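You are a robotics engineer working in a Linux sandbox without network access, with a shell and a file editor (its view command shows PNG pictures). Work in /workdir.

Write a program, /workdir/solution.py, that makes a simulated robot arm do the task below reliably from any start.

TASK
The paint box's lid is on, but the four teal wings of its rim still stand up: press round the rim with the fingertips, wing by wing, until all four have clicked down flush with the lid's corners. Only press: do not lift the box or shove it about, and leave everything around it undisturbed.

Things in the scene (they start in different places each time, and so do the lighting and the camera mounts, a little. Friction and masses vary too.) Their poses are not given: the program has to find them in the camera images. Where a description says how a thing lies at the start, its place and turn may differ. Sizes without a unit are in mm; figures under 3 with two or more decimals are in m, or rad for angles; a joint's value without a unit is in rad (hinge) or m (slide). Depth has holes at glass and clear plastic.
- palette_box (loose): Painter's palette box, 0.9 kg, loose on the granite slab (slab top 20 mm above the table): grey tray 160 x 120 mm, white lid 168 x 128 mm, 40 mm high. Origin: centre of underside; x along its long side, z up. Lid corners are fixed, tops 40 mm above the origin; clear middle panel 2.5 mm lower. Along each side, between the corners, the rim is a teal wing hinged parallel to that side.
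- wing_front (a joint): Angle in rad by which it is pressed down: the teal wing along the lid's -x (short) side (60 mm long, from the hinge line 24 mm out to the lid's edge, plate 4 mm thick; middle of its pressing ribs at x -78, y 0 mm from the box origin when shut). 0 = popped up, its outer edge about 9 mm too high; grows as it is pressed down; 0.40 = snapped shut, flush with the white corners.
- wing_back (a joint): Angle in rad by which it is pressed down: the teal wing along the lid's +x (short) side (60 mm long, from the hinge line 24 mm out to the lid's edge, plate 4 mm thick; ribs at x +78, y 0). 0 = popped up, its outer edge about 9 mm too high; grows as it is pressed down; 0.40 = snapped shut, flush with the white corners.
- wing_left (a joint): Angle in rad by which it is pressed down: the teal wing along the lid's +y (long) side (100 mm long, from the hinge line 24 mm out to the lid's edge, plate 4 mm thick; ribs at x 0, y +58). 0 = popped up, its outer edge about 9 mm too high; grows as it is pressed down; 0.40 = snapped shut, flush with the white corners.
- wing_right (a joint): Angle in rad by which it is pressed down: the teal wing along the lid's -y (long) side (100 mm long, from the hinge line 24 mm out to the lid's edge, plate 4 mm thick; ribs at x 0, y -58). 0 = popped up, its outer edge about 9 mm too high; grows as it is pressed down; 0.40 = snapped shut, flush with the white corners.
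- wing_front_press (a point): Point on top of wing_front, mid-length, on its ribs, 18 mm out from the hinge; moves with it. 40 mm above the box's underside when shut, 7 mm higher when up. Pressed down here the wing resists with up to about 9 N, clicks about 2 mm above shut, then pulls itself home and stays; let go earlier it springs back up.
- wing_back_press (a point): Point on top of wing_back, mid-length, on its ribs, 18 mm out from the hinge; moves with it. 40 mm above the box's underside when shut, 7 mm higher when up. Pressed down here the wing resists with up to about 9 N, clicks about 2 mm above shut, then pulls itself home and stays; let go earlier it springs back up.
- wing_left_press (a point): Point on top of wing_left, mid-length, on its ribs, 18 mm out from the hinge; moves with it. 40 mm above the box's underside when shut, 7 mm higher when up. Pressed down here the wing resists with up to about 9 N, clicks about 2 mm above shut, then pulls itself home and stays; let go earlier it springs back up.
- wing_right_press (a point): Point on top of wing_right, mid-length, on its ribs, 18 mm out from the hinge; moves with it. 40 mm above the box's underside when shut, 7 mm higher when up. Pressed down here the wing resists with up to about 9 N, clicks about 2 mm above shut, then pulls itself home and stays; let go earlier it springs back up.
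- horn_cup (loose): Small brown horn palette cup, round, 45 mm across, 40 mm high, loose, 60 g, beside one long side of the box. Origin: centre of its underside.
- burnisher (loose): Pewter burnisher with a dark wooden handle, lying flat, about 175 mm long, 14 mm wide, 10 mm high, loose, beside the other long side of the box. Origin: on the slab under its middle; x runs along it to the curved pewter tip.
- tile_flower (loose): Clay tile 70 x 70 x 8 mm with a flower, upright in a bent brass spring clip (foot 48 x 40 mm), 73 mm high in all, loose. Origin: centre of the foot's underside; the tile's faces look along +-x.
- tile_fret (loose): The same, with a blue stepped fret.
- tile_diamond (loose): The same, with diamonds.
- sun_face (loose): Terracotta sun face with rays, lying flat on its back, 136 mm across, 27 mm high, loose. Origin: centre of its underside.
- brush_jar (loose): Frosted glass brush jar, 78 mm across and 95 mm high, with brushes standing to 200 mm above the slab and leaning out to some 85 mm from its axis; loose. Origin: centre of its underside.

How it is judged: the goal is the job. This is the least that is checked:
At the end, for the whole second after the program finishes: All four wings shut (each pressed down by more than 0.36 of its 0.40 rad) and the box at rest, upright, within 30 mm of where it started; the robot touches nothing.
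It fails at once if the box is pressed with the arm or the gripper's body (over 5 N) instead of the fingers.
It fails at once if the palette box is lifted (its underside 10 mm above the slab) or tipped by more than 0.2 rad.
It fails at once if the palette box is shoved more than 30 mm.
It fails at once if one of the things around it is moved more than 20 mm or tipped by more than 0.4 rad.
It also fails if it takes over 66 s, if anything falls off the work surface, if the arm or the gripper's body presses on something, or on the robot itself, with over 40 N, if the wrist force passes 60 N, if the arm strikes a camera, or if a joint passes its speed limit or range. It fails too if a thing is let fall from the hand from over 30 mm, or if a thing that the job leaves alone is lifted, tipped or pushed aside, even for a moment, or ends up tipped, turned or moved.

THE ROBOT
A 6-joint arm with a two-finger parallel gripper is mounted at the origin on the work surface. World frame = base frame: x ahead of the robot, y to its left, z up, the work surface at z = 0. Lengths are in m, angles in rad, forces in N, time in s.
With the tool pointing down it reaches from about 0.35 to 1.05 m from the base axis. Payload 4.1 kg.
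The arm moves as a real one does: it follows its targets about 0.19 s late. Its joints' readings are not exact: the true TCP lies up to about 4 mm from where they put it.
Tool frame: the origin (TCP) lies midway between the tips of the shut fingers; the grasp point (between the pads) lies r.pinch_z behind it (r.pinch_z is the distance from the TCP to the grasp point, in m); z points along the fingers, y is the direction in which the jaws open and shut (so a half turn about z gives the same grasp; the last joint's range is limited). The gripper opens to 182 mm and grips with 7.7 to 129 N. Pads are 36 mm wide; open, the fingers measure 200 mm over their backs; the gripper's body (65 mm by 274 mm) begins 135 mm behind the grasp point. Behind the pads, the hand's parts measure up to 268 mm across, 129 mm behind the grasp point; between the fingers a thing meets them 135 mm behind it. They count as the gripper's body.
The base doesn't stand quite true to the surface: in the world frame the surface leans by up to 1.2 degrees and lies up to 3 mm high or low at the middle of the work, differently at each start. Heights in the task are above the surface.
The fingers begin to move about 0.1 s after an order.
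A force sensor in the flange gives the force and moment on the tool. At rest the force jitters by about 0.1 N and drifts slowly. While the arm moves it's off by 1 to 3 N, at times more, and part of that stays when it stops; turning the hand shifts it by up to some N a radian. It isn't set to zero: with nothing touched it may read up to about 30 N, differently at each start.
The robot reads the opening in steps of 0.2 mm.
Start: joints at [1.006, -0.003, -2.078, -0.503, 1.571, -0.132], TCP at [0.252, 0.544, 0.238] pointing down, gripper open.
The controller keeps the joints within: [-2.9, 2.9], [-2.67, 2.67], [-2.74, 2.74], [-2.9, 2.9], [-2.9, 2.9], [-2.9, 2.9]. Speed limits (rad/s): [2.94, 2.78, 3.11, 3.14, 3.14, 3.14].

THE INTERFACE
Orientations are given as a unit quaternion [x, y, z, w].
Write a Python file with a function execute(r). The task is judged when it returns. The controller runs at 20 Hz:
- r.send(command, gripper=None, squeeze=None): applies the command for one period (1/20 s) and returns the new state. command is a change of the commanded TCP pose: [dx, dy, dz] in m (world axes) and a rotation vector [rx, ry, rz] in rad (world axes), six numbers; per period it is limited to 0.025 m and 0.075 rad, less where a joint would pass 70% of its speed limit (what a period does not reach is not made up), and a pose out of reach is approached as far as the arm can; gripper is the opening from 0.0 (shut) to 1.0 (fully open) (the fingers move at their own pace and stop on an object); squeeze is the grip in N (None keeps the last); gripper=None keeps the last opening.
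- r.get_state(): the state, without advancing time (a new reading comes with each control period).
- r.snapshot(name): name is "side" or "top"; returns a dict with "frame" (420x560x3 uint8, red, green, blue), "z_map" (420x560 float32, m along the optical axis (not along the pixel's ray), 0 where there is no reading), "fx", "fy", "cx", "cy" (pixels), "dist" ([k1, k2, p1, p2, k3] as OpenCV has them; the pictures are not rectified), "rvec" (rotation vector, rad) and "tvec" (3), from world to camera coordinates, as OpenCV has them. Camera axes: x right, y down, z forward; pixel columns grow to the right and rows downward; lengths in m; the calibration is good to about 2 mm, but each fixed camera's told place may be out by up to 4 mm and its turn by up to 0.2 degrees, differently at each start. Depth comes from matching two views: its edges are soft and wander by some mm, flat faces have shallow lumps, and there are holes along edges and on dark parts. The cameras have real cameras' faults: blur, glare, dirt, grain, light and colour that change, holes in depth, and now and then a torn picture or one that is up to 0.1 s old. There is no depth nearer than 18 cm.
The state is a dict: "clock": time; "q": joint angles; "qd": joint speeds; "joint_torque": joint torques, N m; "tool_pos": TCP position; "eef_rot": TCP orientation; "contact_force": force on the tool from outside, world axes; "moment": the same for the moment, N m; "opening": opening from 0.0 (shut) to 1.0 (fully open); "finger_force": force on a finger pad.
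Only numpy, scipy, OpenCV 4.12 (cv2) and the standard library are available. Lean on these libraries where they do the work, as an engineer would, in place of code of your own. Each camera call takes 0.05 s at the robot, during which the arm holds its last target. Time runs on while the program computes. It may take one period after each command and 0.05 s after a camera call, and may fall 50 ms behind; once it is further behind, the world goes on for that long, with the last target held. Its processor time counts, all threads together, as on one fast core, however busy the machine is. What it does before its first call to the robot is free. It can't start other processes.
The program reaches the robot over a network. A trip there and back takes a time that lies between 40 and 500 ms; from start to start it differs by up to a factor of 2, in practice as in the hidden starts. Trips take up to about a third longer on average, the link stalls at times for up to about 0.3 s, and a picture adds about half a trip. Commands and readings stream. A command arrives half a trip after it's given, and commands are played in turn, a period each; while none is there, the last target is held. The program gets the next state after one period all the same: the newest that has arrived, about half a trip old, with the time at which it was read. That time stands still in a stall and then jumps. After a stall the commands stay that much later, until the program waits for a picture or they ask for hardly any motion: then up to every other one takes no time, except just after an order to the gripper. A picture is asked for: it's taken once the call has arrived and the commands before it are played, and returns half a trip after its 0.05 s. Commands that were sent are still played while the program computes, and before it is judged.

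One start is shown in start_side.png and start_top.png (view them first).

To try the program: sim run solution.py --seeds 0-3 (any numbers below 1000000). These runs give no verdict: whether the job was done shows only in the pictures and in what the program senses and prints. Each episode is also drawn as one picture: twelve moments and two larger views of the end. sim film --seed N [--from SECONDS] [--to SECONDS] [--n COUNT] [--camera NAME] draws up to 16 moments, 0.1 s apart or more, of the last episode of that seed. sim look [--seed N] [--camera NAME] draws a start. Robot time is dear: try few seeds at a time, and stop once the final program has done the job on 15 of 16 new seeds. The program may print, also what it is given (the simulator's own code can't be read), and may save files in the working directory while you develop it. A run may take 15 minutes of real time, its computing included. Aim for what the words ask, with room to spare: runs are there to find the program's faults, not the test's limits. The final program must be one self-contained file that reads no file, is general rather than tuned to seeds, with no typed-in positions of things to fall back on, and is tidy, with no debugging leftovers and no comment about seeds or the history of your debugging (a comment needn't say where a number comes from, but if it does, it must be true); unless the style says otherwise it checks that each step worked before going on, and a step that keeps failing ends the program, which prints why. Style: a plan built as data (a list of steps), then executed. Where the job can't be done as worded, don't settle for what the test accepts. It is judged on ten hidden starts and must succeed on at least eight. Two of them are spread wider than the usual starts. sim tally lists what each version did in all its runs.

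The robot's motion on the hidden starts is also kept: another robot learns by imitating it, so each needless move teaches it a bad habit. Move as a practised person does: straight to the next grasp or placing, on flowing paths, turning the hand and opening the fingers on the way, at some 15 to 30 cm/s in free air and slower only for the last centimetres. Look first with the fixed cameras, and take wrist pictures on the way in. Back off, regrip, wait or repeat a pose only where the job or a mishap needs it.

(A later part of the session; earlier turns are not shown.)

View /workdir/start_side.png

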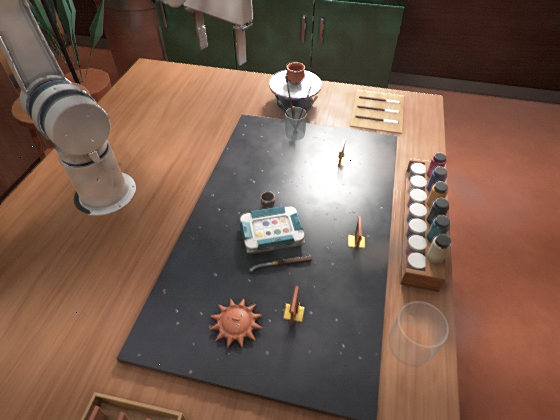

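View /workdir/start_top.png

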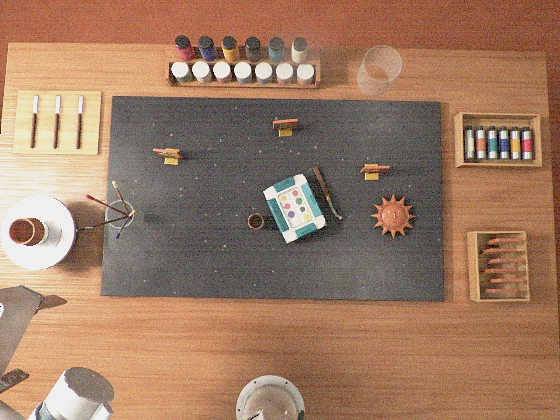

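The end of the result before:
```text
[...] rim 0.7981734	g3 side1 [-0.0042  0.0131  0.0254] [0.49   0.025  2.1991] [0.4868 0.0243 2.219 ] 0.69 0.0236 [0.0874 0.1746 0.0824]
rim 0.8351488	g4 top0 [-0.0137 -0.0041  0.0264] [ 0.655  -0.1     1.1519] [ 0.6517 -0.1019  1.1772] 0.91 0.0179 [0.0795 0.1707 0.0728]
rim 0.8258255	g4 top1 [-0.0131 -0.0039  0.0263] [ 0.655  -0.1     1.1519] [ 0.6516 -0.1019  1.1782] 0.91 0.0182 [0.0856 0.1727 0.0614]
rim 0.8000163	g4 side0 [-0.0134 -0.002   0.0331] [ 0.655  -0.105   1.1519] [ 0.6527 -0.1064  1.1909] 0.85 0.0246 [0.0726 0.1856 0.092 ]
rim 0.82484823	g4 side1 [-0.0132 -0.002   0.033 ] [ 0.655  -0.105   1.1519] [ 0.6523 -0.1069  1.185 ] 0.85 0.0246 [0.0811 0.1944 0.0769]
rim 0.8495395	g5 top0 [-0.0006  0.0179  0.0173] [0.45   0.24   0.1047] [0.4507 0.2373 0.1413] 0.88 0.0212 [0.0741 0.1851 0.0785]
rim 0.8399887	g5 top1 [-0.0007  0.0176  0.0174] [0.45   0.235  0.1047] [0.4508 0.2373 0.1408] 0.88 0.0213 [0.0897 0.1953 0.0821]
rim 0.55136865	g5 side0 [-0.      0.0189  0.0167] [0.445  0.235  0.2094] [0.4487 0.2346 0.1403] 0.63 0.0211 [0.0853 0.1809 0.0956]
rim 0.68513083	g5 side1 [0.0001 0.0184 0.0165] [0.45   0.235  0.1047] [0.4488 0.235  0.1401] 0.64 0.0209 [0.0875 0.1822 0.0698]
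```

```bash
cd /workdir; cat percep.py > exp.py; cat >> exp.py <<'E'
import pickle
def execute(r):
    vs=[View(r.snapshot(n)) for n in('top','side')]
    rough=find_rim(vs[0]);ps=[fit_wings(v,rough)[0] for v in vs]
    p=.7*ps[0]+.3*ps[1];slab=(vs[0].slab+vs[1].slab)/2
    s=r.get_state();cmd=s['tool_pos'].copy();R=Rotation.from_quat(s['eef_rot']);log=[];shots=[]
    def send(P,Rn):
        nonlocal cmd,R
        s=r.send(np.r_[P-cmd,(Rn*R.inv()).as_rotvec()],gripper=0.);cmd=P.copy();R=Rn
        log.append(dict(s,cmd=cmd));return s
    def move(P,Rn,T):
        P0,R0=cmd.copy(),R;rv=(Rn*R0.inv()).as_rotvec();n=int(T*20)
        for i in range(1,n+1):
            u=i/n;u=u*u*(3-2*u);send(P0+(P-P0)*u,Rotation.from_rotvec(rv*u)*R0)
    y0=R.as_euler('zyx')[0]; xa=R.apply([1,0,0]);y0=np.arctan2(xa[1],xa[0])
    yaw=y0+wrap(p[2]-y0,np.pi)
    Rn=Rotation.from_euler('z',yaw)*Rotation.from_euler('x',np.pi)
    for k,(o,l) in enumerate(WINGS.values()):
        xy=p[:2]+turn(p[2])@(np.array(o)*(LID_HALF-.006));z=slab@[*xy,1]+.04
        print(k,xy,z,len(log))
        move(np.r_[xy,z+.025],Rn,3 if k==0 else 1)
        for i in range(6):s=send(cmd,R)
        if k<2:shots.append([r.snapshot('side'),r.snapshot('top')])
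        f0=s['contact_force'][2]
        v=[.005,.01,.02,.01][k]
        while cmd[2]>z-(.012 if k==0 else 0) and (k==0 or cmd[2]>zs+z) or (k>0 and cmd[2]>zs+z):
            s=send(cmd-[0,0,v*.05],R)
            if s['contact_force'][2]-f0>15:break
        if k==0:zs=s['tool_pos'][2]-z
        for i in range(10):s=send(cmd,R)
        for i in range(20):s=send(cmd+[0,0,.0006],R)
        move(np.r_[xy,z+.025],Rn,.5)
    move(cmd+[0,0,.1],R,1)
    shots.append([r.snapshot('side'),r.snapshot('top')])
    pickle.dump((log,shots,p,slab),open('data/exp.pkl','wb'))
E
sim run exp.py --seeds 0; ls pics; python3 -c "import matplotlib"
```

```text
seed 0: ran (32.11 s, 0.17 s of it while the program computed)
  peaks (forces smoothed over 0.04 s; joint_speed as a share of its limit): {'wrist_N': 30.78, 'joint_speed': 0.34}
  printed:
    rim 0.8394838
    0 [0.44348281 0.09015159] 0.06572697644575008 0
    1 [ 0.44473019 -0.00704123] 0.06447539433380318 222
    2 [ 0.53816727 -0.03382765] 0.06389598096993457 339
    3 [0.53691988 0.06336517] 0.06514756308188147 431
seed 0 drawn, picture: /workdir/pics/film_7_0.png
1 run
film_7_0.png
Traceback (most recent call last):
  File "<string>", line 1, in <module>
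    import matplotlib
ModuleNotFoundError: No module named 'matplotlib'
```

View /workdir/pics/film_7_0.png

```bash
cd /workdir; cat > l.py <<'E'
import pickle,numpy as np,cv2
log,shots,p,slab=pickle.load(open('data/exp.pkl','rb'))
f0=log[65]['contact_force']
for i,s in enumerate(log):
    if i<60 and i%4: continue
    if 66<i<110 and i%4: continue
    if i>440:break
    print(i,'%.2f'%s['clock'],'%.1f %.1f'%(s['cmd'][2]*1e3,s['tool_pos'][2]*1e3),np.round((s['tool_pos']-s['cmd'])[:2]*1e3,1),np.round(s['contact_force']-f0,1),'%.2f'%s['opening'])
ims=[]
for a,b in shots:
    ims.append(np.vstack([cv2.resize(a['frame'][60:260,150:350],None,fx=3,fy=3,interpolation=cv2.INTER_CUBIC),cv2.resize(b['frame'][140:340,170:370],None,fx=3,fy=3,interpolation=cv2.INTER_CUBIC)]))
cv2.imwrite('a.png',np.hstack(ims)[...,::-1])
E
python3 l.py
```

View /workdir/a.png

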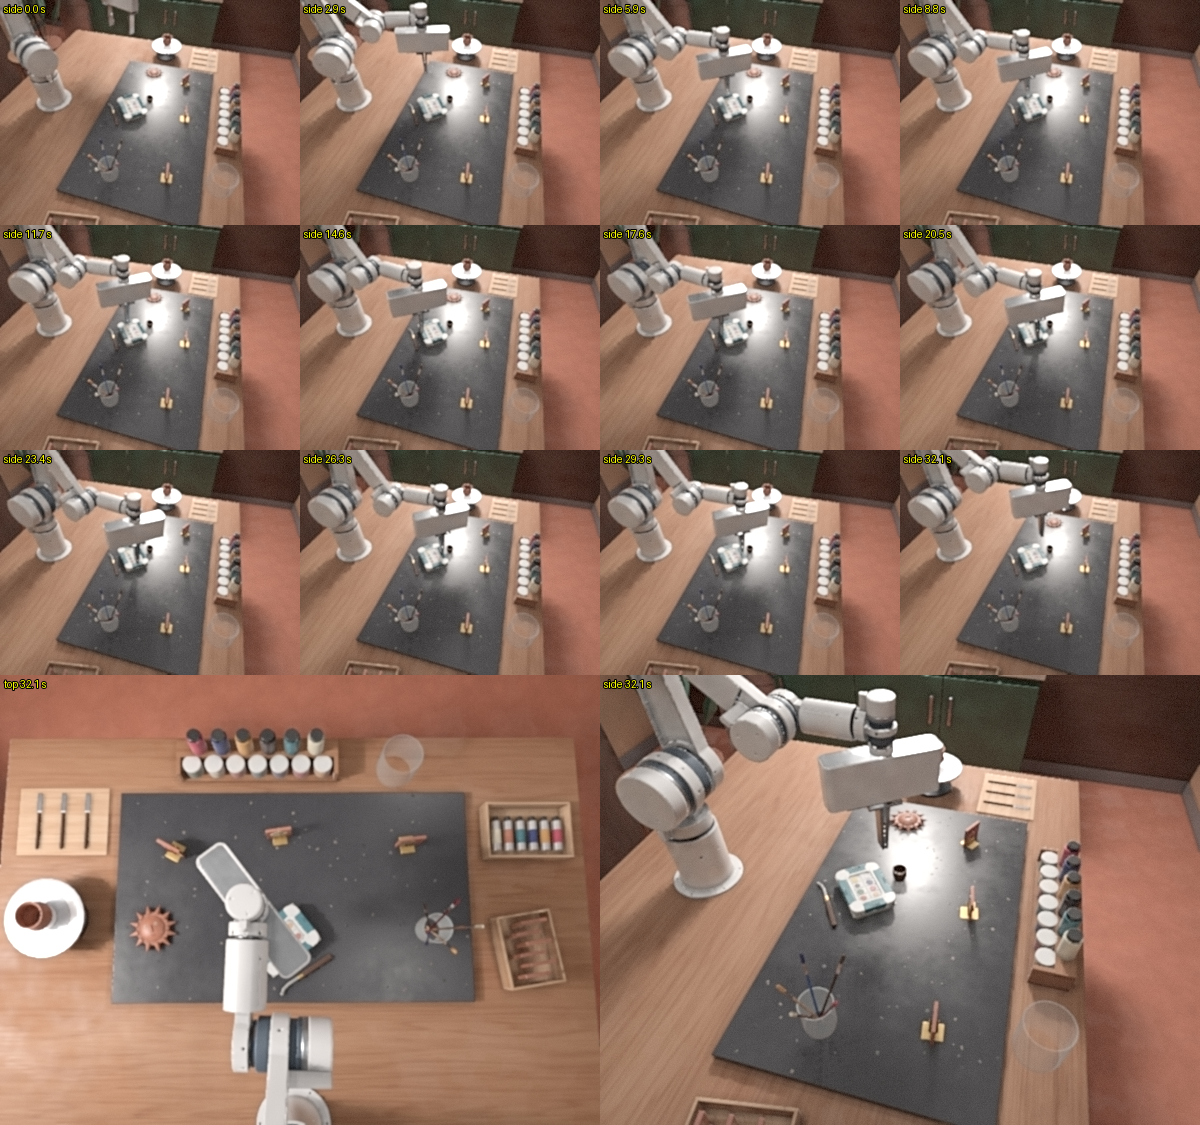

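```text
0 0.67 237.6 237.8 [-0.2  0.4] [6.3 2.  0.7] 1.00
4 0.86 234.9 237.8 [-3.8  8.9] [6.5 1.6 0.7] 1.00
8 1.06 228.8 239.4 [-11.3  27.6] [5.9 3.6 1.1] 0.76
12 1.27 220.0 235.1 [-16.9  41. ] [5.4 2.9 0.6] 0.48
16 1.45 209.0 228.3 [-22.6  54.6] [5.3 1.8 0.4] 0.23
20 1.67 196.3 218.1 [-25.4  62. ] [5.1 2.9 0.6] 0.01
24 1.87 182.5 206.5 [-28.1  68.9] [4.7 3.1 0.2] 0.00
28 2.06 167.9 194.1 [-30.8  75.6] [3.5 2.6 0.4] 0.00
32 2.27 153.3 179.8 [-30.8  76.7] [2.3 3.2 1.5] 0.00
36 2.47 139.0 165.3 [-30.2  75.8] [2.3 2.6 0.7] 0.00
40 2.67 125.6 151.0 [-28.3  72.1] [ 1.6  2.2 -0.4] 0.00
44 2.86 113.7 140.5 [-25.1  67.9] [0.8 1.1 1.1] 0.00
48 3.06 103.7 127.3 [-21.1  58.4] [1.5 1.2 1.4] 0.00
52 3.26 96.3 115.8 [-16.   46.2] [0.9 1.1 0.6] 0.00
56 3.46 91.8 106.4 [-9.9 31.1] [-0.3  1.   1.2] 0.00
60 3.66 90.7 99.5 [-3.  13.8] [-0.6 -0.7 -0.2] 0.00
61 3.71 90.7 98.1 [-1.7 10.1] [-0.2 -1.   0.3] 0.00
62 3.77 90.7 96.8 [-0.5  6.6] [-0.3 -1.   0.9] 0.00
63 3.81 90.7 95.9 [0.1 4.6] [-0.1 -1.   0. ] 0.00
64 3.87 90.7 94.6 [0.5 2.6] [-0.5 -0.4  0.2] 0.00
65 3.91 90.7 93.8 [0.6 1.6] [0. 0. 0.] 0.00
66 4.47 90.5 91.7 [0.6 0.1] [-0.5  0.3  0. ] 0.00
68 4.56 90.0 91.7 [0.6 0.1] [-0.3  0.4  0.4] 0.00
72 4.76 89.0 91.6 [0.8 0. ] [-0.5  0.   0.2] 0.00
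76 4.97 88.0 90.1 [-0.   0.5] [-0.8 -0.1  0.3] 0.00
80 5.16 87.0 89.2 [0.1 0.5] [-1.3 -0.7  0.3] 0.00
84 5.36 86.0 88.3 [0.2 0.5] [-0.8 -0.2  1. ] 0.00
88 5.57 85.0 87.3 [0.2 0.5] [-0.7 -0.8  0.8] 0.00
92 5.77 84.0 86.3 [0.3 0.5] [-0.4 -0.6  0.6] 0.00
96 5.96 83.0 85.3 [0.3 0.5] [-0.2 -0.5  0.5] 0.00
100 6.17 82.0 84.3 [0.3 0.5] [-0.5  0.1  0.7] 0.00
104 6.36 81.0 83.3 [0.3 0.5] [-0.  -0.1  0.5] 0.00
108 6.56 80.0 82.3 [0.3 0.5] [-0.7 -0.7  0.6] 0.00
110 6.67 79.5 81.8 [0.3 0.5] [-0.3 -0.1  0.8] 0.00
111 6.72 79.2 81.5 [0.3 0.5] [-0.5  0.   0.9] 0.00
112 6.77 79.0 81.3 [0.3 0.5] [-0.7 -0.1  0.6] 0.00
113 6.82 78.7 81.0 [0.3 0.5] [-0.8  0.1  0.4] 0.00
114 6.86 78.5 80.8 [0.3 0.5] [-1.   0.2  0.6] 0.00
115 6.92 78.2 80.5 [0.3 0.5] [-1.1  0.2  1. ] 0.00
116 6.97 78.0 80.3 [0.3 0.5] [-1.2 -0.   0.9] 0.00
117 7.02 77.7 80.0 [0.3 0.5] [-1.  -0.   0.6] 0.00
118 7.07 77.5 79.8 [0.3 0.5] [-1.  -0.1  0.7] 0.00
119 7.12 77.2 79.5 [0.3 0.5] [-1.   0.2  0.9] 0.00
120 7.16 77.0 79.3 [0.3 0.5] [-0.8  0.3  1.4] 0.00
121 7.22 76.7 79.0 [0.3 0.5] [-0.8  0.4  0.7] 0.00
122 7.27 76.5 78.8 [0.3 0.5] [-0.7  0.4  0.6] 0.00
123 7.31 76.2 78.6 [0.3 0.5] [-0.1 -0.2  0.5] 0.00
124 7.37 76.0 78.3 [0.3 0.5] [-0.4 -0.1  0.6] 0.00
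125 7.41 75.7 78.1 [0.3 0.5] [-0.5 -0.4  0.7] 0.00
126 7.47 75.5 77.8 [0.3 0.5] [-0.1 -0.7  0.4] 0.00
127 7.51 75.2 77.6 [0.3 0.5] [-0.1 -0.   0.4] 0.00
128 7.57 75.0 77.3 [0.3 0.5] [ 0.2 -0.1  0.7] 0.00
129 7.61 74.7 77.1 [0.3 0.5] [0.2 0.  0.5] 0.00
130 7.66 74.5 76.8 [0.3 0.5] [0.3 0.1 0.5] 0.00
131 7.70 74.2 76.6 [0.2 0.5] [0.2 0.1 0.5] 0.00
132 7.77 74.0 76.3 [0.3 0.5] [0.4 0.3 0.4] 0.00
133 7.81 73.7 76.1 [0.3 0.5] [0.4 0.2 0.3] 0.00
134 7.86 73.5 75.9 [0.3 0.5] [ 0.4 -0.1  0.9] 0.00
135 7.92 73.2 75.6 [0.3 0.5] [0.3 0.7 0.8] 0.00
136 7.97 73.0 75.3 [0.3 0.5] [-0.  -0.2  0.7] 0.00
137 8.00 72.7 75.2 [0.3 0.5] [-0.2 -0.1  0.9] 0.00
138 8.06 72.5 74.9 [0.3 0.5] [0.3 0.1 0.9] 0.00
139 8.11 72.2 74.7 [0.3 0.5] [-0.1  0.1  2.5] 0.00
140 8.16 72.0 74.5 [0.4 0.5] [-1.8  0.1  4.8] 0.00
141 8.22 71.7 74.3 [0.4 0.6] [-2.4  1.   5.6] 0.00
142 8.26 71.5 74.1 [0.5 0.6] [-1.9  1.2  6.2] 0.00
143 8.31 71.2 73.9 [0.6 0.6] [-2.6  1.3  6.9] 0.00
144 8.37 71.0 73.6 [0.6 0.6] [-2.4  1.   7. ] 0.00
145 8.41 70.7 73.5 [0.7 0.6] [-2.8  1.4  7.6] 0.00
146 8.47 70.5 73.2 [0.7 0.6] [-2.7  1.4  7.9] 0.00
147 8.50 70.2 73.1 [0.8 0.6] [-2.1  1.8  7.9] 0.00
148 8.56 70.0 72.8 [0.8 0.6] [-2.4  1.9  8.4] 0.00
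149 8.61 69.7 72.6 [0.9 0.6] [-2.6  1.4  8.1] 0.00
150 8.65 69.5 72.4 [0.9 0.6] [-2.6  1.3  8.2] 0.00
151 8.71 69.2 72.2 [0.9 0.6] [-2.6  1.5  8.7] 0.00
152 8.76 69.0 71.9 [0.9 0.6] [-2.   2.1  8.5] 0.00
153 8.82 68.7 71.7 [1.  0.6] [-2.7  2.2  8.1] 0.00
154 8.87 68.5 71.4 [1.  0.6] [-2.5  2.1  8.3] 0.00
155 8.91 68.2 71.2 [1.  0.6] [-2.4  1.8  8.5] 0.00
156 8.96 68.0 70.9 [1.  0.6] [-2.4  1.6  8.2] 0.00
157 9.01 67.7 70.7 [0.9 0.6] [-2.5  1.6  8.1] 0.00
158 9.07 67.5 70.4 [0.9 0.6] [-2.7  1.2  7.2] 0.00
159 9.12 67.2 70.1 [0.9 0.6] [-2.4  1.2  6.7] 0.00
160 9.16 67.0 69.8 [0.8 0.6] [-1.8  1.8  6.4] 0.00
161 9.21 66.7 69.5 [0.8 0.6] [-2.   1.2  5.7] 0.00
162 9.26 66.5 69.2 [0.7 0.6] [-1.5  1.4  5.5] 0.00
163 9.31 66.2 68.9 [0.6 0.6] [-0.9  0.9  4.3] 0.00
164 9.37 66.0 68.5 [0.4 0.6] [0.4 1.2 2.6] 0.00
165 9.42 65.7 68.1 [0.3 0.5] [-0.1 -0.1  1.4] 0.00
166 9.45 65.5 67.8 [0.1 0.5] [-0.6 -0.4  0.9] 0.00
167 9.45 65.2 67.8 [0.1 0.5] [-0.6 -0.4  0.9] 0.00
168 9.56 65.0 67.1 [-0.1  0.5] [-0.1 -0.5  0.6] 0.00
169 9.61 64.7 66.9 [-0.   0.5] [-0.2 -0.9  0.9] 0.00
170 9.66 64.5 66.7 [0.  0.5] [-0.4 -1.3  0.8] 0.00
171 9.71 64.2 66.5 [0.1 0.5] [-0.5 -1.1  0.5] 0.00
172 9.77 64.0 66.3 [0.1 0.5] [-0.8 -1.   1. ] 0.00
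173 9.81 63.7 66.2 [0.2 0.5] [-0.5 -1.4  1.1] 0.00
174 9.87 63.5 66.0 [0.2 0.5] [-0.5 -1.   0.8] 0.00
175 9.91 63.2 65.8 [0.2 0.5] [-0.6 -1.1  1.4] 0.00
176 9.95 63.0 65.6 [0.3 0.5] [-2.7 -1.   6.1] 0.00
177 10.01 62.7 65.6 [0.6 0.6] [-3.6 -0.3  8.4] 0.00
178 10.07 62.5 65.5 [0.9 0.6] [-3.8  0.3 10.7] 0.00
179 10.11 62.2 65.5 [1.1 0.6] [-4.3  0.9 12.8] 0.00
180 10.16 62.0 65.5 [1.4 0.6] [-4.2  1.2 14.6] 0.00
181 10.22 61.7 65.4 [1.7 0.6] [-5.1  0.5 16.7] 0.00
182 10.25 61.7 65.4 [1.9 0.6] [-5.5  0.7 18.4] 0.00
183 10.31 61.7 65.4 [2.2 0.6] [-5.5  0.1 20.6] 0.00
184 10.36 61.7 65.3 [2.5 0.6] [-6.  -0.  23.1] 0.00
185 10.41 61.7 65.3 [2.8 0.6] [-6.7  0.8 25. ] 0.00
186 10.46 61.7 65.3 [3.  0.6] [-6.6  0.9 26.6] 0.00
187 10.51 61.7 65.2 [3.3 0.6] [-7.1  1.1 29. ] 0.00
188 10.57 61.7 65.2 [3.5 0.6] [-7.5  0.6 30.4] 0.00
189 10.62 61.7 65.2 [3.6 0.6] [-7.4  0.8 31.1] 0.00
190 10.66 61.7 65.2 [3.7 0.6] [-6.9  0.5 31. ] 0.00
191 10.71 61.7 65.2 [3.7 0.6] [-7.2  0.7 30.6] 0.00
192 10.75 62.3 65.2 [3.7 0.6] [-7.5  0.9 30.6] 0.00
193 10.81 62.9 65.2 [3.7 0.6] [-7.3  0.7 30.7] 0.00
194 10.86 63.5 65.2 [3.7 0.6] [-7.1  0.7 30.7] 0.00
195 10.91 64.1 65.2 [3.7 0.6] [-6.9  0.8 30.6] 0.00
196 10.96 64.7 65.2 [3.7 0.6] [-7.2  0.7 30.5] 0.00
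197 11.02 65.3 65.2 [3.7 0.6] [-7.2  0.7 30.5] 0.00
198 11.07 65.9 65.2 [3.7 0.6] [-7.2  0.9 30.5] 0.00
199 11.11 66.5 65.2 [3.7 0.6] [-7.4  0.8 30.6] 0.00
200 11.15 67.1 65.2 [3.7 0.6] [-7.1  0.8 29.8] 0.00
201 11.21 67.7 65.4 [3.6 0.6] [ 0.6  1.  17.3] 0.00
202 11.27 68.3 65.5 [3.1 0.5] [ 1.6 -1.8 12.3] 0.00
203 11.31 68.9 65.5 [2.6 0.5] [ 1.6 -1.8  8.8] 0.00
204 11.37 69.5 65.6 [1.8 0.5] [ 0.6 -1.4  4.6] 0.00
205 11.42 70.1 65.7 [1.2 0.5] [ 1.  -1.5  1.6] 0.00
206 11.47 70.7 65.7 [0.3 0.5] [ 0.3 -0.5  0.3] 0.00
207 11.52 71.3 65.9 [-0.6  0.5] [-0.4 -0.3 -0.2] 0.00
208 11.56 71.9 66.4 [-1.1  0.5] [-0.5 -0.2  0.4] 0.00
209 11.61 72.5 67.1 [-1.4  0.5] [-0.7 -0.2  0.5] 0.00
210 11.66 73.1 67.9 [-1.7  0.5] [-0.2 -0.5  0.8] 0.00
211 11.72 73.7 68.6 [-2.   0.5] [ 0.2 -0.6  0.3] 0.00
212 11.76 74.2 69.1 [-2.3  0.5] [-0.1 -0.8  0.6] 0.00
213 11.81 75.5 69.7 [-2.6  0.4] [ 0.  -0.4  0. ] 0.00
214 11.86 77.4 70.1 [-3.   0.4] [-0.1 -0.4  0.1] 0.00
215 11.90 79.7 70.5 [-3.3  0.4] [ 0.8 -0.6 -0.2] 0.00
216 11.97 82.2 71.3 [-3.2  0.4] [-0.1 -0.3 -0.9] 0.00
217 12.01 84.7 72.2 [-2.6  0.4] [-0.4 -1.2 -0.9] 0.00
218 12.06 87.1 73.4 [-1.9  0.5] [-0.2  0.1 -0.7] 0.00
219 12.12 89.0 74.9 [-1.4  0.5] [ 0.  -0.3  0. ] 0.00
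220 12.17 90.3 76.6 [-1.1  0.5] [-0.7 -0.5 -1.2] 0.00
221 12.21 90.7 78.3 [-0.9  0.5] [-0.6 -0.7  0. ] 0.00
222 12.26 90.7 80.8 [-0.6  1.2] [-1.2  0.9 -0.2] 0.00
223 12.32 90.7 83.9 [-0.2  3.2] [-0.2  0.3 -0.2] 0.00
224 12.36 90.7 86.1 [0.1 6.4] [-0.3  0.2  0.2] 0.00
225 12.42 90.6 88.9 [ 0.6 10.6] [-1.6  0.2 -0.3] 0.00
226 12.46 90.5 90.4 [ 0.8 15.7] [-0.9  0.   0.5] 0.00
227 12.52 90.5 91.6 [ 0.8 21.4] [0.3 0.5 0.1] 0.00
228 12.57 90.4 91.9 [ 0.6 26.9] [-0.4  1.4  0.1] 0.00
229 12.62 90.3 91.9 [ 0.6 32.1] [-1.   0.8  0.5] 0.00
230 12.66 90.2 92.1 [ 0.9 37.1] [-0.1  0.4  0.4] 0.00
231 12.70 90.1 92.3 [ 1.3 41.5] [-0.7  0.2  0.2] 0.00
232 12.76 90.0 93.0 [ 2.4 43.8] [-0.8  1.1  0.7] 0.00
233 12.81 89.9 93.7 [ 3.6 45.6] [-0.8  1.3  0.4] 0.00
234 12.86 89.8 94.4 [ 4.7 46.5] [-0.3 -0.1  0.9] 0.00
235 12.91 89.7 94.4 [ 4.7 46.4] [-0.1  0.   0.5] 0.00
236 12.96 89.7 93.8 [ 3.9 45.3] [-0.1 -0.2  1.4] 0.00
237 13.01 89.6 93.1 [ 3.1 43.3] [ 0.1 -0.9  0.5] 0.00
238 13.06 89.6 92.7 [ 2.6 40.4] [-0.2  0.4  0.9] 0.00
239 13.10 89.5 92.5 [ 2.5 37.7] [-0.2  1.1 -0.6] 0.00
240 13.17 89.5 92.4 [ 2.5 30.5] [-1.5 -0.2  1.3] 0.00
241 13.21 89.5 92.2 [ 2.4 25.8] [ 0.2 -1.   0.4] 0.00
242 13.27 89.5 91.7 [ 2.  18.8] [-1.1 -0.1  0.1] 0.00
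243 13.31 89.5 91.4 [ 1.5 14.4] [-0.6 -0.5  0. ] 0.00
244 13.35 89.5 91.0 [ 1.1 10.5] [ 0.2 -0.5  0.9] 0.00
245 13.41 89.5 90.7 [0.6 6.2] [-0.9  0.1  0.4] 0.00
246 13.45 89.5 90.5 [0.4 3.9] [-1.2  0.4  1.3] 0.00
247 13.51 89.5 90.4 [0.1 2. ] [-0.8  0.2  0.7] 0.00
248 14.07 89.0 90.5 [0.3 0.7] [-0.7  0.5  0.5] 0.00
249 14.11 88.5 90.5 [0.3 0.7] [-0.8  0.4  0.7] 0.00
250 14.16 88.0 90.5 [0.3 0.7] [-0.6  0.4  0.6] 0.00
251 14.22 87.5 90.6 [0.4 0.7] [-0.9  0.2  0.6] 0.00
252 14.26 87.0 90.6 [0.5 0.7] [-1.   0.2  0.3] 0.00
253 14.31 86.5 90.8 [0.8 0.6] [-0.9  0.3  0.5] 0.00
254 14.36 86.0 91.1 [1.2 0.5] [-0.7 -0.1  0.5] 0.00
255 14.42 85.5 91.1 [1.6 0.4] [ 0.1 -0.3  1.4] 0.00
256 14.46 85.0 90.5 [1.4 0.5] [-0.4 -0.8  0.5] 0.00
257 14.51 84.5 89.5 [0.8 0.6] [-0.6 -0.2  1.5] 0.00
258 14.56 84.0 88.5 [0.4 0.7] [-1.  -0.8  0.3] 0.00
259 14.60 83.5 87.8 [0.2 0.7] [-0.5 -0.3  0.4] 0.00
260 14.66 83.0 87.0 [0.1 0.7] [-0.6 -0.4 -0.1] 0.00
261 14.72 82.5 86.4 [0.2 0.7] [-0.6 -0.3  0.4] 0.00
262 14.77 82.0 85.9 [0.2 0.7] [-0.2  0.1  0.8] 0.00
263 14.81 81.5 85.5 [0.2 0.4] [-0.1 -0.2  1.3] 0.00
264 14.87 81.0 84.9 [0.2 0.3] [-0.6 -0.5  0.5] 0.00
265 14.91 80.5 84.5 [0.2 0.3] [-0.5 -0.8  0.5] 0.00
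266 14.95 80.0 84.0 [0.2 0.3] [-0.4 -0.4  0.5] 0.00
267 15.02 79.5 83.4 [0.2 0.3] [-0.8 -0.5  0.5] 0.00
268 15.07 79.0 82.9 [0.2 0.3] [-0.8 -0.4  1.1] 0.00
269 15.12 78.5 82.4 [0.2 0.3] [-0.9 -0.3  1.2] 0.00
270 15.17 78.0 81.9 [0.2 0.3] [-1.5 -0.4  1.1] 0.00
271 15.22 77.5 81.4 [0.2 0.3] [-0.6 -0.7  1.1] 0.00
272 15.27 77.0 80.9 [0.2 0.3] [-0.6 -0.7  1.1] 0.00
273 15.31 76.5 80.5 [0.2 0.3] [-0.6 -0.8  0.8] 0.00
274 15.37 76.0 79.9 [0.2 0.3] [-0.6 -0.7  0.4] 0.00
275 15.42 75.5 79.4 [0.2 0.3] [-1.2 -0.8  0.9] 0.00
276 15.47 75.0 78.9 [0.2 0.3] [-0.9 -0.5  0.5] 0.00
277 15.51 74.5 78.5 [0.2 0.3] [-0.9 -0.7  0.7] 0.00
278 15.57 74.0 77.9 [0.2 0.2] [-0.2 -1.   0.6] 0.00
279 15.62 73.5 77.4 [ 0.2 -0.1] [ 0.7 -0.7  1.3] 0.00
280 15.66 73.0 77.0 [ 0.2 -0.3] [ 0.9 -0.4  0. ] 0.00
281 15.70 72.5 76.5 [ 0.2 -0.4] [0.3 0.1 1. ] 0.00
282 15.77 72.0 75.9 [ 0.2 -0.4] [ 0.2 -0.1  0.7] 0.00
283 15.82 71.5 75.4 [ 0.2 -0.4] [-0.4 -0.   0.6] 0.00
284 15.86 71.0 75.0 [ 0.2 -0.4] [-0.8  0.   0.7] 0.00
285 15.91 70.5 74.5 [ 0.2 -0.4] [-0.8  0.7  0.5] 0.00
286 15.96 70.0 74.0 [ 0.2 -0.4] [-0.5  0.5  0.7] 0.00
287 16.02 69.5 73.4 [ 0.2 -0.4] [-0.7  0.1  0.9] 0.00
288 16.07 69.0 72.9 [ 0.3 -0.4] [-1.4  0.3  4.4] 0.00
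289 16.11 68.5 72.6 [ 0.4 -0.5] [-3.  -0.7  5.7] 0.00
290 16.16 68.0 72.2 [ 0.5 -0.5] [-3.2 -1.   6.4] 0.00
291 16.21 67.5 71.8 [ 0.6 -0.5] [-3.1 -1.7  7. ] 0.00
292 16.27 67.0 71.3 [ 0.7 -0.6] [-3.2 -1.9  8.5] 0.00
293 16.31 66.5 70.9 [ 0.7 -0.6] [-3.7 -2.1  8.5] 0.00
294 16.36 66.0 70.5 [ 0.8 -0.6] [-3.7 -2.   8.8] 0.00
295 16.40 65.5 70.1 [ 0.8 -0.6] [-4.1 -2.3  8.5] 0.00
296 16.40 65.0 70.1 [ 0.8 -0.6] [-4.1 -2.3  8.5] 0.00
297 16.52 64.5 69.0 [ 0.8 -0.6] [-2.7 -1.7  7.7] 0.00
298 16.56 64.0 68.5 [ 0.8 -0.6] [-2.4 -2.1  6.7] 0.00
299 16.62 64.0 67.9 [ 0.7 -0.6] [-2.  -2.3  5.4] 0.00
300 16.66 64.0 67.5 [ 0.6 -0.6] [-1.7 -1.8  4.3] 0.00
301 16.72 64.0 66.9 [ 0.5 -0.5] [-1.5 -1.1  2.8] 0.00
302 16.76 64.0 66.5 [ 0.4 -0.5] [-0.9 -1.1  1.8] 0.00
303 16.81 64.0 66.0 [ 0.3 -0.4] [-0.4  0.   0.5] 0.00
304 16.86 64.0 65.3 [ 0.  -0.4] [-0.1 -0.3  0.9] 0.00
305 16.92 64.0 64.8 [-0.2 -0.4] [ 0.1 -0.8  0.7] 0.00
306 16.97 64.0 64.6 [-0.1 -0.4] [-3.2 -0.7  5. ] 0.00
307 17.01 64.0 64.6 [-0.  -0.4] [-2.5 -1.2  5.4] 0.00
308 17.07 64.0 64.6 [ 0.  -0.4] [-2.2 -1.   4.3] 0.00
309 17.12 64.6 64.6 [ 0.1 -0.4] [-2.1 -0.8  4.2] 0.00
310 17.17 65.2 64.6 [ 0.1 -0.4] [-2.2 -0.9  3.9] 0.00
311 17.21 65.8 64.7 [ 0.1 -0.4] [-2.  -0.8  3.3] 0.00
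312 17.27 66.4 64.7 [ 0.1 -0.4] [-2.1 -0.8  3.1] 0.00
313 17.31 67.0 64.7 [ 0.1 -0.4] [-2.3 -0.9  3.1] 0.00
314 17.36 67.6 64.7 [ 0.1 -0.4] [-2.3 -1.   3.2] 0.00
315 17.41 68.2 64.7 [ 0.1 -0.4] [-1.8 -0.8  3.1] 0.00
316 17.46 68.8 64.7 [ 0.1 -0.4] [-2.1 -0.8  3.2] 0.00
317 17.52 69.4 64.9 [ 0.2 -0.4] [-0.2 -0.7  0.4] 0.00
318 17.57 70.0 65.1 [-0.2 -0.3] [-0.6  0.1 -1.2] 0.00
319 17.61 70.6 65.4 [-0.7 -0.2] [-0.9  0.3 -0.7] 0.00
320 17.66 71.2 66.0 [-1.1 -0.2] [-1.2 -0.3 -0.3] 0.00
321 17.71 71.8 66.7 [-1.4 -0.1] [-1.2 -0.1  0.1] 0.00
322 17.77 72.4 67.5 [-1.8 -0. ] [-1.2  0.1 -0. ] 0.00
323 17.81 73.0 68.0 [-2.  0.] [-0.6  0.2  0.3] 0.00
324 17.87 73.6 68.6 [-2.4  0.1] [-0.4  0.1  0. ] 0.00
325 17.91 74.2 69.0 [-2.7  0.1] [-0.2  0.1 -0.3] 0.00
326 17.96 74.8 69.4 [-3.1  0.2] [-0.2 -0.1  0.6] 0.00
327 18.01 75.4 69.9 [-3.3  0.3] [-0.3 -0.2  0.2] 0.00
328 18.07 76.0 71.0 [-2.6  0.1] [-0.3  0.7  0.5] 0.00
329 18.12 76.4 72.1 [-1.8 -0. ] [ 0. -0. -0.] 0.00
330 18.16 77.4 73.0 [-1.2 -0.2] [-0.4 -0.2 -0.4] 0.00
331 18.21 78.9 73.9 [-0.7 -0.3] [-1.6 -0.6 -0.6] 0.00
332 18.27 80.7 74.8 [-0.4 -0.3] [-0.8 -0.6 -0.5] 0.00
333 18.31 82.7 75.4 [-0.2 -0.3] [-0.4 -1.2  0.1] 0.00
334 18.37 84.7 76.1 [-0.1 -0.4] [-0.8 -1.3  0.4] 0.00
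335 18.41 86.6 76.6 [-0.1 -0. ] [-0.6 -0.8  0.2] 0.00
336 18.45 88.1 77.2 [-0.2  0.1] [-0.8 -0.8  0.3] 0.00
337 18.51 89.1 78.5 [-0.3  0.2] [-0.6 -0.5  0.2] 0.00
338 18.57 89.5 80.3 [-0.3  0.2] [-0.6  0.1  0.3] 0.00
339 18.61 89.5 81.9 [-0.8  0.3] [-1.1  0.  -0.8] 0.00
340 18.67 89.5 84.3 [-2.5  0.8] [-1.  -0.2 -0.8] 0.00
341 18.71 89.4 86.1 [-5.3  1.7] [-0.6 -0.2  0.2] 0.00
342 18.76 89.4 88.0 [-9.   2.8] [-0.6 -0.1  0.5] 0.00
343 18.81 89.4 89.4 [-13.7   4.1] [-0.   0.5  0.6] 0.00
344 18.87 89.4 90.4 [-18.9   5.6] [-0.5 -0.5  0.3] 0.00
345 18.92 89.3 90.9 [-24.3   7.3] [-0.5 -0.3 -0.4] 0.00
346 18.95 89.3 91.6 [-29.8   8.9] [-0.9 -0.  -0.7] 0.00
347 19.02 89.2 92.8 [-33.   10.2] [-1.4 -1.   0.3] 0.00
348 19.07 89.2 93.0 [-36.4  11.5] [-2.5 -0.7  0.6] 0.00
349 19.10 89.1 92.8 [-40.7  12.9] [-1.6  0.3  1.1] 0.00
350 19.17 89.1 92.0 [-41.3  13.7] [-1.8  0.1  0.9] 0.00
351 19.22 89.1 91.3 [-42.4  14.5] [-1.6  0.4  1.8] 0.00
352 19.26 89.0 90.8 [-43.5  15.2] [-2.3 -0.4 -0.2] 0.00
353 19.31 89.0 90.4 [-42.6  15.6] [-2.7 -0.6 -0.1] 0.00
354 19.37 89.0 90.3 [-39.4  15.4] [-1.3 -0.7 -0.8] 0.00
355 19.42 88.9 90.0 [-36.7  15.2] [-0.9 -0.1  0.1] 0.00
356 19.46 88.9 89.9 [-34.2  15. ] [-1.4  0.2  0.6] 0.00
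357 19.51 88.9 89.8 [-29.5  14.2] [-0.3 -0.4  0.6] 0.00
358 19.57 88.9 89.7 [-22.9  12.3] [-0.2 -0.5  0.3] 0.00
359 19.61 88.9 89.6 [-18.1  10.5] [ 0.1  0.9 -0.2] 0.00
360 19.66 88.9 89.6 [-13.    8.2] [-1.3  0.9  0.4] 0.00
361 19.71 88.9 89.5 [-8.6  6.1] [-0.4 -0.7  0.4] 0.00
362 19.76 88.9 89.5 [-5.1  4.3] [-0.5 -0.8  0.3] 0.00
363 19.81 88.9 89.5 [-2.6  3. ] [-0.1 -0.8 -0. ] 0.00
364 19.86 88.9 89.5 [-1.2  2. ] [-0.6 -0.6  0. ] 0.00
365 19.92 87.9 89.6 [-0.4  1.4] [-0.3 -0.5  0.7] 0.00
366 19.96 86.9 89.6 [-0.2  1.1] [-0.8 -0.   0.9] 0.00
367 20.01 85.9 89.7 [-0.1  0.9] [-0.9  0.2  0.5] 0.00
368 20.07 84.9 89.7 [-0.1  0.8] [-0.5  0.3  0.6] 0.00
369 20.11 83.9 89.8 [-0.   0.7] [-0.4  0.2  0.8] 0.00
370 20.17 82.9 89.5 [-0.1  0.7] [-0.7  0.1  1.2] 0.00
371 20.21 81.9 88.8 [-0.4  0.8] [-1.   0.   0.9] 0.00
372 20.27 80.9 87.5 [-0.9  0.9] [-0.4 -0.8  0.6] 0.00
373 20.32 79.9 86.3 [-1.2  0.9] [-0.5 -0.3  0.4] 0.00
374 20.36 78.9 85.8 [-0.6  0.8] [-1.1 -0.9  0.3] 0.00
375 20.42 77.9 85.2 [0.4 0.6] [-0.1 -0.5  0.8] 0.00
376 20.46 76.9 84.7 [1.  0.5] [-0.3 -0.3  0.3] 0.00
377 20.51 75.9 84.1 [1.6 0.3] [-0.2 -0.4  0.3] 0.00
378 20.56 74.9 83.6 [2.2 0.2] [ 0.  -0.3  0.6] 0.00
379 20.61 73.9 83.0 [2.8 0. ] [-0.   0.   0.5] 0.00
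380 20.66 72.9 82.4 [ 3.4 -0.1] [ 0.  -0.3  0.1] 0.00
381 20.72 71.9 81.6 [ 4.  -0.2] [ 0.1 -0.2  1. ] 0.00
382 20.77 70.9 80.4 [ 3.7 -0.1] [-0.9  0.1  1.1] 0.00
383 20.81 69.9 79.1 [3. 0.] [-1.5 -0.6  1.1] 0.00
384 20.87 68.9 77.3 [2.  0.2] [-0.5 -0.6  0.6] 0.00
385 20.91 67.9 76.1 [1.5 0.3] [-0.9 -0.5 -0.5] 0.00
386 20.97 66.9 74.6 [1.  0.4] [-0.2 -0.6  0.5] 0.00
387 21.01 65.9 73.7 [0.9 0.5] [-0.8  0.2  0.9] 0.00
388 21.07 64.9 72.7 [1.1 0.4] [-1.  -2.4  5.7] 0.00
389 21.12 63.9 72.0 [1.4 0.3] [-0.8 -2.6  7.2] 0.00
390 21.17 62.9 71.2 [1.6 0.2] [-0.3 -2.8  8.7] 0.00
391 21.20 62.9 70.7 [1.8 0.2] [-0.4 -3.   9.4] 0.00
392 21.27 62.9 69.6 [2.1 0.1] [ 1.  -2.9  8.9] 0.00
393 21.32 62.9 68.7 [2.2 0.1] [ 0.4 -1.5  7. ] 0.00
394 21.36 62.9 67.8 [2.1 0.2] [ 1.1 -1.9  6.8] 0.00
395 21.41 62.9 66.4 [1.7 0.3] [ 1.1 -0.1  2.9] 0.00
396 21.47 62.9 64.6 [0.6 0.5] [-0.9 -0.6 -0.2] 0.00
397 21.52 62.9 64.4 [0.9 0.5] [-6.   1.8 18.8] 0.00
398 21.56 62.9 64.5 [1.1 0.5] [-4.3  2.  14.7] 0.00
399 21.61 62.9 64.5 [1.2 0.4] [-3.9  1.7 13.7] 0.00
400 21.67 62.9 64.5 [1.2 0.4] [-3.8  1.7 12.7] 0.00
401 21.70 63.5 64.5 [1.2 0.4] [-4.   1.5 12.6] 0.00
402 21.76 64.1 64.5 [1.2 0.4] [-3.9  1.8 12.8] 0.00
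403 21.81 64.7 64.5 [1.3 0.4] [-3.8  1.7 12.6] 0.00
404 21.87 65.3 64.5 [1.3 0.4] [-3.6  1.7 13. ] 0.00
405 21.92 65.9 64.5 [1.3 0.4] [-3.9  1.7 13. ] 0.00
406 21.96 66.5 64.5 [1.3 0.4] [-3.5  1.9 12.8] 0.00
407 22.02 67.1 64.5 [1.3 0.4] [-3.6  1.6 12.8] 0.00
408 22.06 67.7 64.5 [1.3 0.4] [-3.7  1.8 12.9] 0.00
409 22.11 68.3 64.5 [1.3 0.4] [-3.7  1.7 12.7] 0.00
410 22.16 68.9 64.5 [1.3 0.4] [-3.9  1.8 12.8] 0.00
411 22.21 69.5 64.6 [1.3 0.4] [-2.3  1.6  4.9] 0.00
412 22.27 70.1 64.7 [0.9 0.5] [0.3 0.1 1.3] 0.00
413 22.32 70.7 64.7 [0.1 0.6] [0.2 0.3 0.8] 0.00
414 22.36 71.3 64.9 [-0.5  0.8] [-0.5  0.6  0.5] 0.00
415 22.41 71.9 65.7 [-0.9  0.8] [0.1 0.1 0.2] 0.00
416 22.46 72.5 66.7 [-1.1  0.9] [-0.2  0.3  0.5] 0.00
417 22.51 73.1 67.6 [-1.3  0.9] [-0.3  0.1  0.6] 0.00
418 22.56 73.7 68.5 [-1.4  1. ] [-0.  -0.9  0.1] 0.00
419 22.62 74.3 69.3 [-1.7  1. ] [-0.8 -0.6  0.3] 0.00
420 22.66 74.9 69.8 [-1.9  1.1] [-0.6 -0.7  0.1] 0.00
421 22.72 75.3 70.5 [-2.2  1.1] [ 0.  -0.7 -0.4] 0.00
422 22.77 76.4 70.9 [-2.5  1.2] [-0.2 -0.3  0.3] 0.00
423 22.82 77.9 71.4 [-2.8  1.2] [ 0.2  0.7 -0.2] 0.00
424 22.86 79.8 71.8 [-3.   1.3] [-0.4  0.5 -0.4] 0.00
425 22.92 81.9 72.7 [-2.5  1.2] [-0.8 -0.2  0.5] 0.00
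426 22.97 84.0 73.8 [-1.8  1. ] [-1.  -1.3  0.1] 0.00
427 23.01 85.9 74.8 [-1.3  0.9] [-1.2 -0.4  0.8] 0.00
428 23.07 87.4 76.1 [-0.8  0.8] [-1.  -1.   0.6] 0.00
429 23.11 88.5 77.2 [-0.7  0.8] [-0.9 -0.6  0. ] 0.00
430 23.16 88.9 78.9 [-0.5  0.8] [-1.2  0.3 -0.5] 0.00
431 23.21 88.9 80.9 [-0.3  0. ] [-1.1  0.6  0.5] 0.00
432 23.26 88.9 83.0 [-0. -2.] [-1.1  0.1  0.4] 0.00
433 23.32 89.0 85.5 [ 0.3 -5.3] [-0.1 -0.   0. ] 0.00
434 23.37 89.0 87.4 [ 0.7 -9.6] [-0.4  0.1  0.7] 0.00
435 23.40 89.1 88.4 [  0.9 -14.7] [-0.5 -0.3  0.5] 0.00
436 23.45 89.2 89.4 [  1.1 -20.5] [-0.9 -0.   0.6] 0.00
437 23.51 89.2 89.9 [  1.1 -26.9] [-0.5  0.2  0.6] 0.00
438 23.56 89.3 89.9 [  0.9 -33.7] [ 0.  -0.2  0.3] 0.00
439 23.61 89.4 89.9 [  0.9 -40.3] [-0.6 -2.  -0.6] 0.00
440 23.67 89.5 90.0 [  1.1 -44.5] [-2.1 -1.7  0.1] 0.00
```

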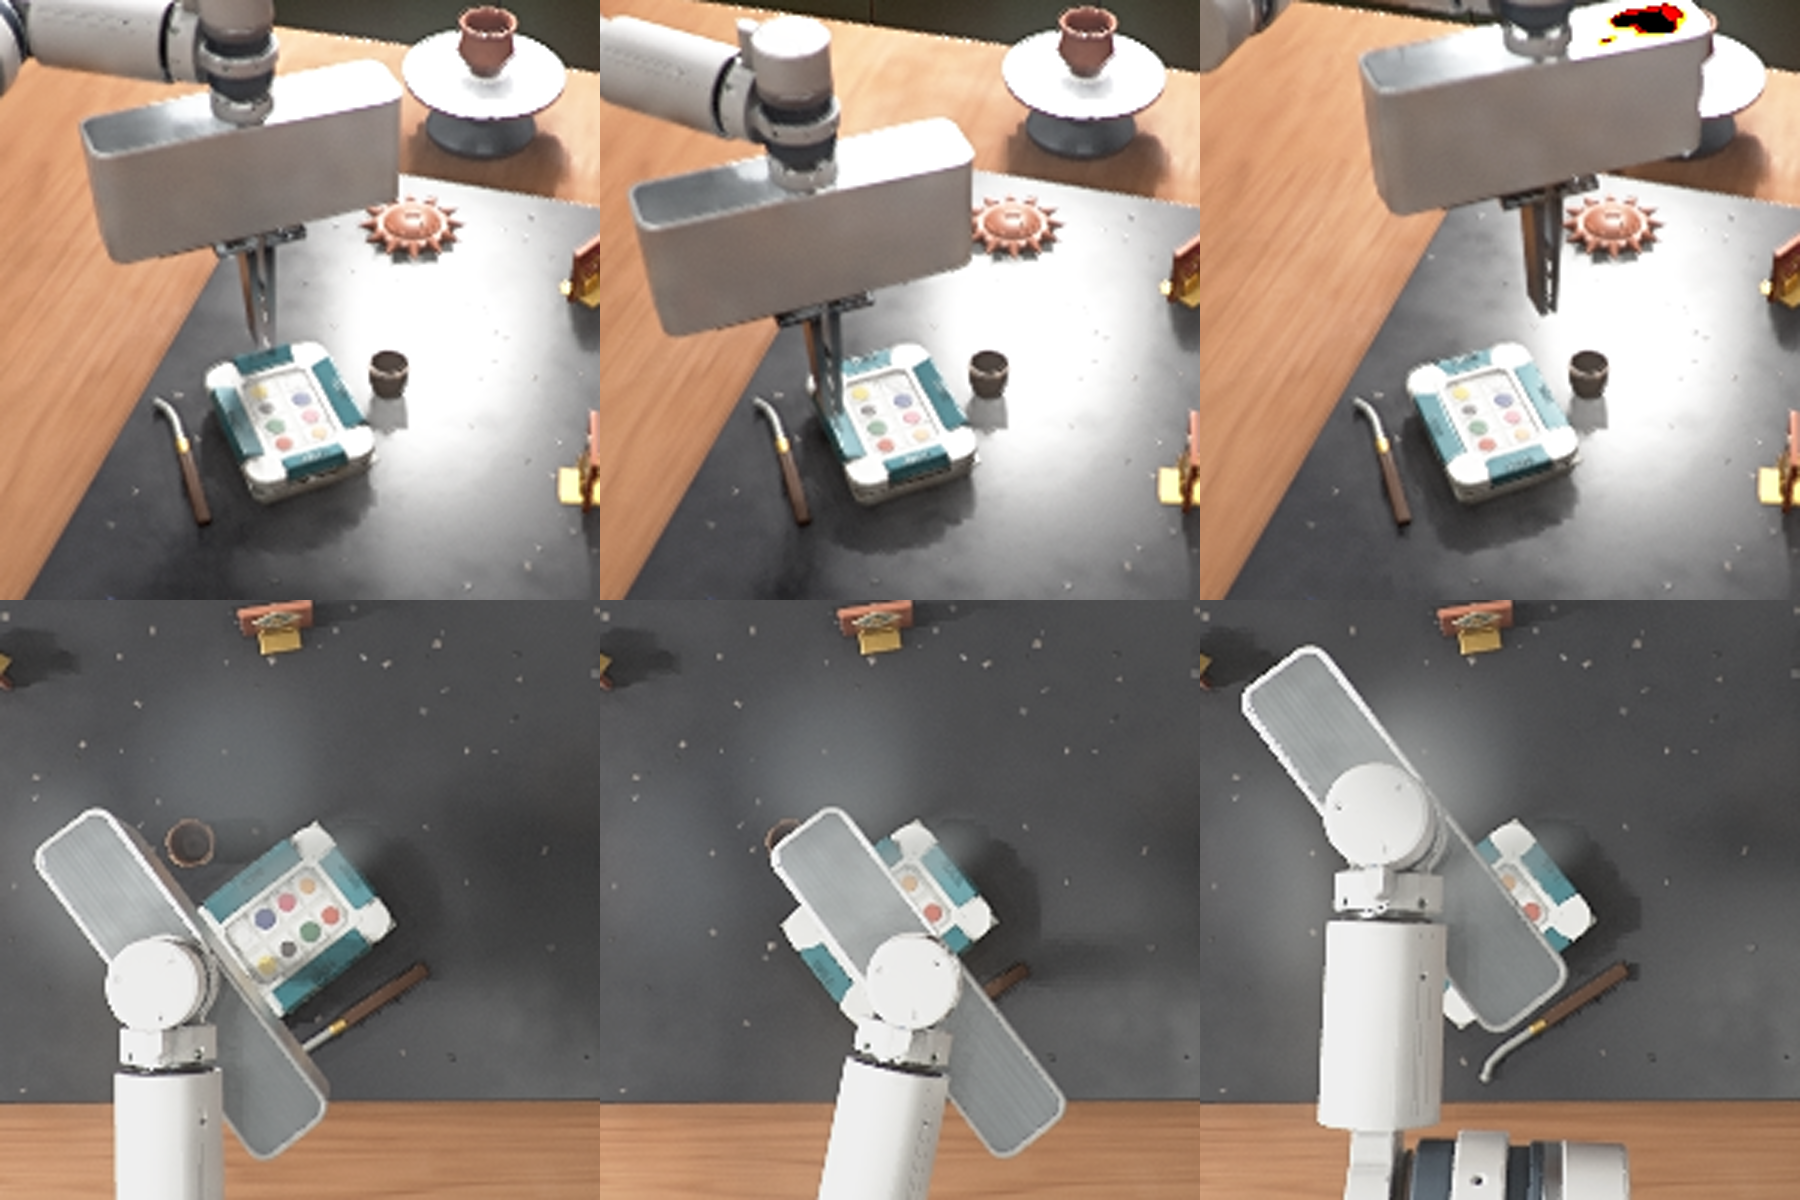

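```bash
cd /workdir; python3 - <<'E'
s=open('exp.py').read()
a=s.index("    for k,(o,l) in enumerate(WINGS.values()):")
s=s[:a]+'''
    first=True
    for o,offs in(((1,0),(20,16,12,8,4,-4,-8,-12,-16,-20,-24)),((0,1),(14,11,8,5,2,-2,-6,-10,-14,-18))):
      for k,off in enumerate(offs):
        xy=p[:2]+turn(p[2])@(np.array(o)*(LID_HALF+off*1e-3));z=slab@[*xy,1]+.04
        if k==0:move(np.r_[xy,z+.025],Rn,3 if first else 1)
        first=False
        move(np.r_[xy,z+.014],Rn,.4)
        for i in range(5):s=send(cmd,R)
        f0=s['contact_force'][2];hit=None
        for i in range(40):
            s=send(np.r_[xy,max(cmd[2]-.0006,s['tool_pos'][2]-.004,z+.001)],R)
            if s['contact_force'][2]-f0>3:hit=s['tool_pos'][2]-z;break
            if s['tool_pos'][2]<z+.0025:break
        print(o,off,np.round((s['tool_pos'][:2]-p[:2])@turn(p[2])@o*1e3-LID_HALF@o*1e3,1),hit and round(hit*1e3,1))
        move(np.r_[xy,z+.018],Rn,.3)
    move(cmd+[0,0,.1],R,1)
'''
open('exp2.py','w').write(s)
E
sim run exp2.py --seeds 0
```

```text
seed 0: ran (60.06 s, 0.17 s of it while the program computed)
  peaks (forces smoothed over 0.04 s; joint_speed as a share of its limit): {'wrist_N': 15.2, 'joint_speed': 0.33}
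  printed:
    rim 0.8394838
    (1, 0) 20 20.3 None
    (1, 0) 16 15.9 7.9
    (1, 0) 12 11.7 8.6
    (1, 0) 8 7.7 8.7
    (1, 0) 4 3.3 8.6
    (1, 0) -4 -4.3 8.9
    (1, 0) -8 -8.4 8.9
    (1, 0) -12 -12.0 13.7
    (1, 0) -16 -16.4 6.7
    (1, 0) -20 -19.7 4.3
    (1, 0) -24 -23.7 None
    (0, 1) 14 13.7 8.7
    (0, 1) 11 10.1 9.1
    (0, 1) 8 6.9 8.4
    (0, 1) 5 4.0 9.1
    (0, 1) 2 1.1 8.5
    (0, 1) -2 -2.7 5.6
    (0, 1) -6 -6.7 None
    (0, 1) -10 -10.3 None
    (0, 1) -14 -14.6 None
    (0, 1) -18 -18.7 None
seed 0 drawn, picture: /workdir/pics/film_8_0.png
1 run
```

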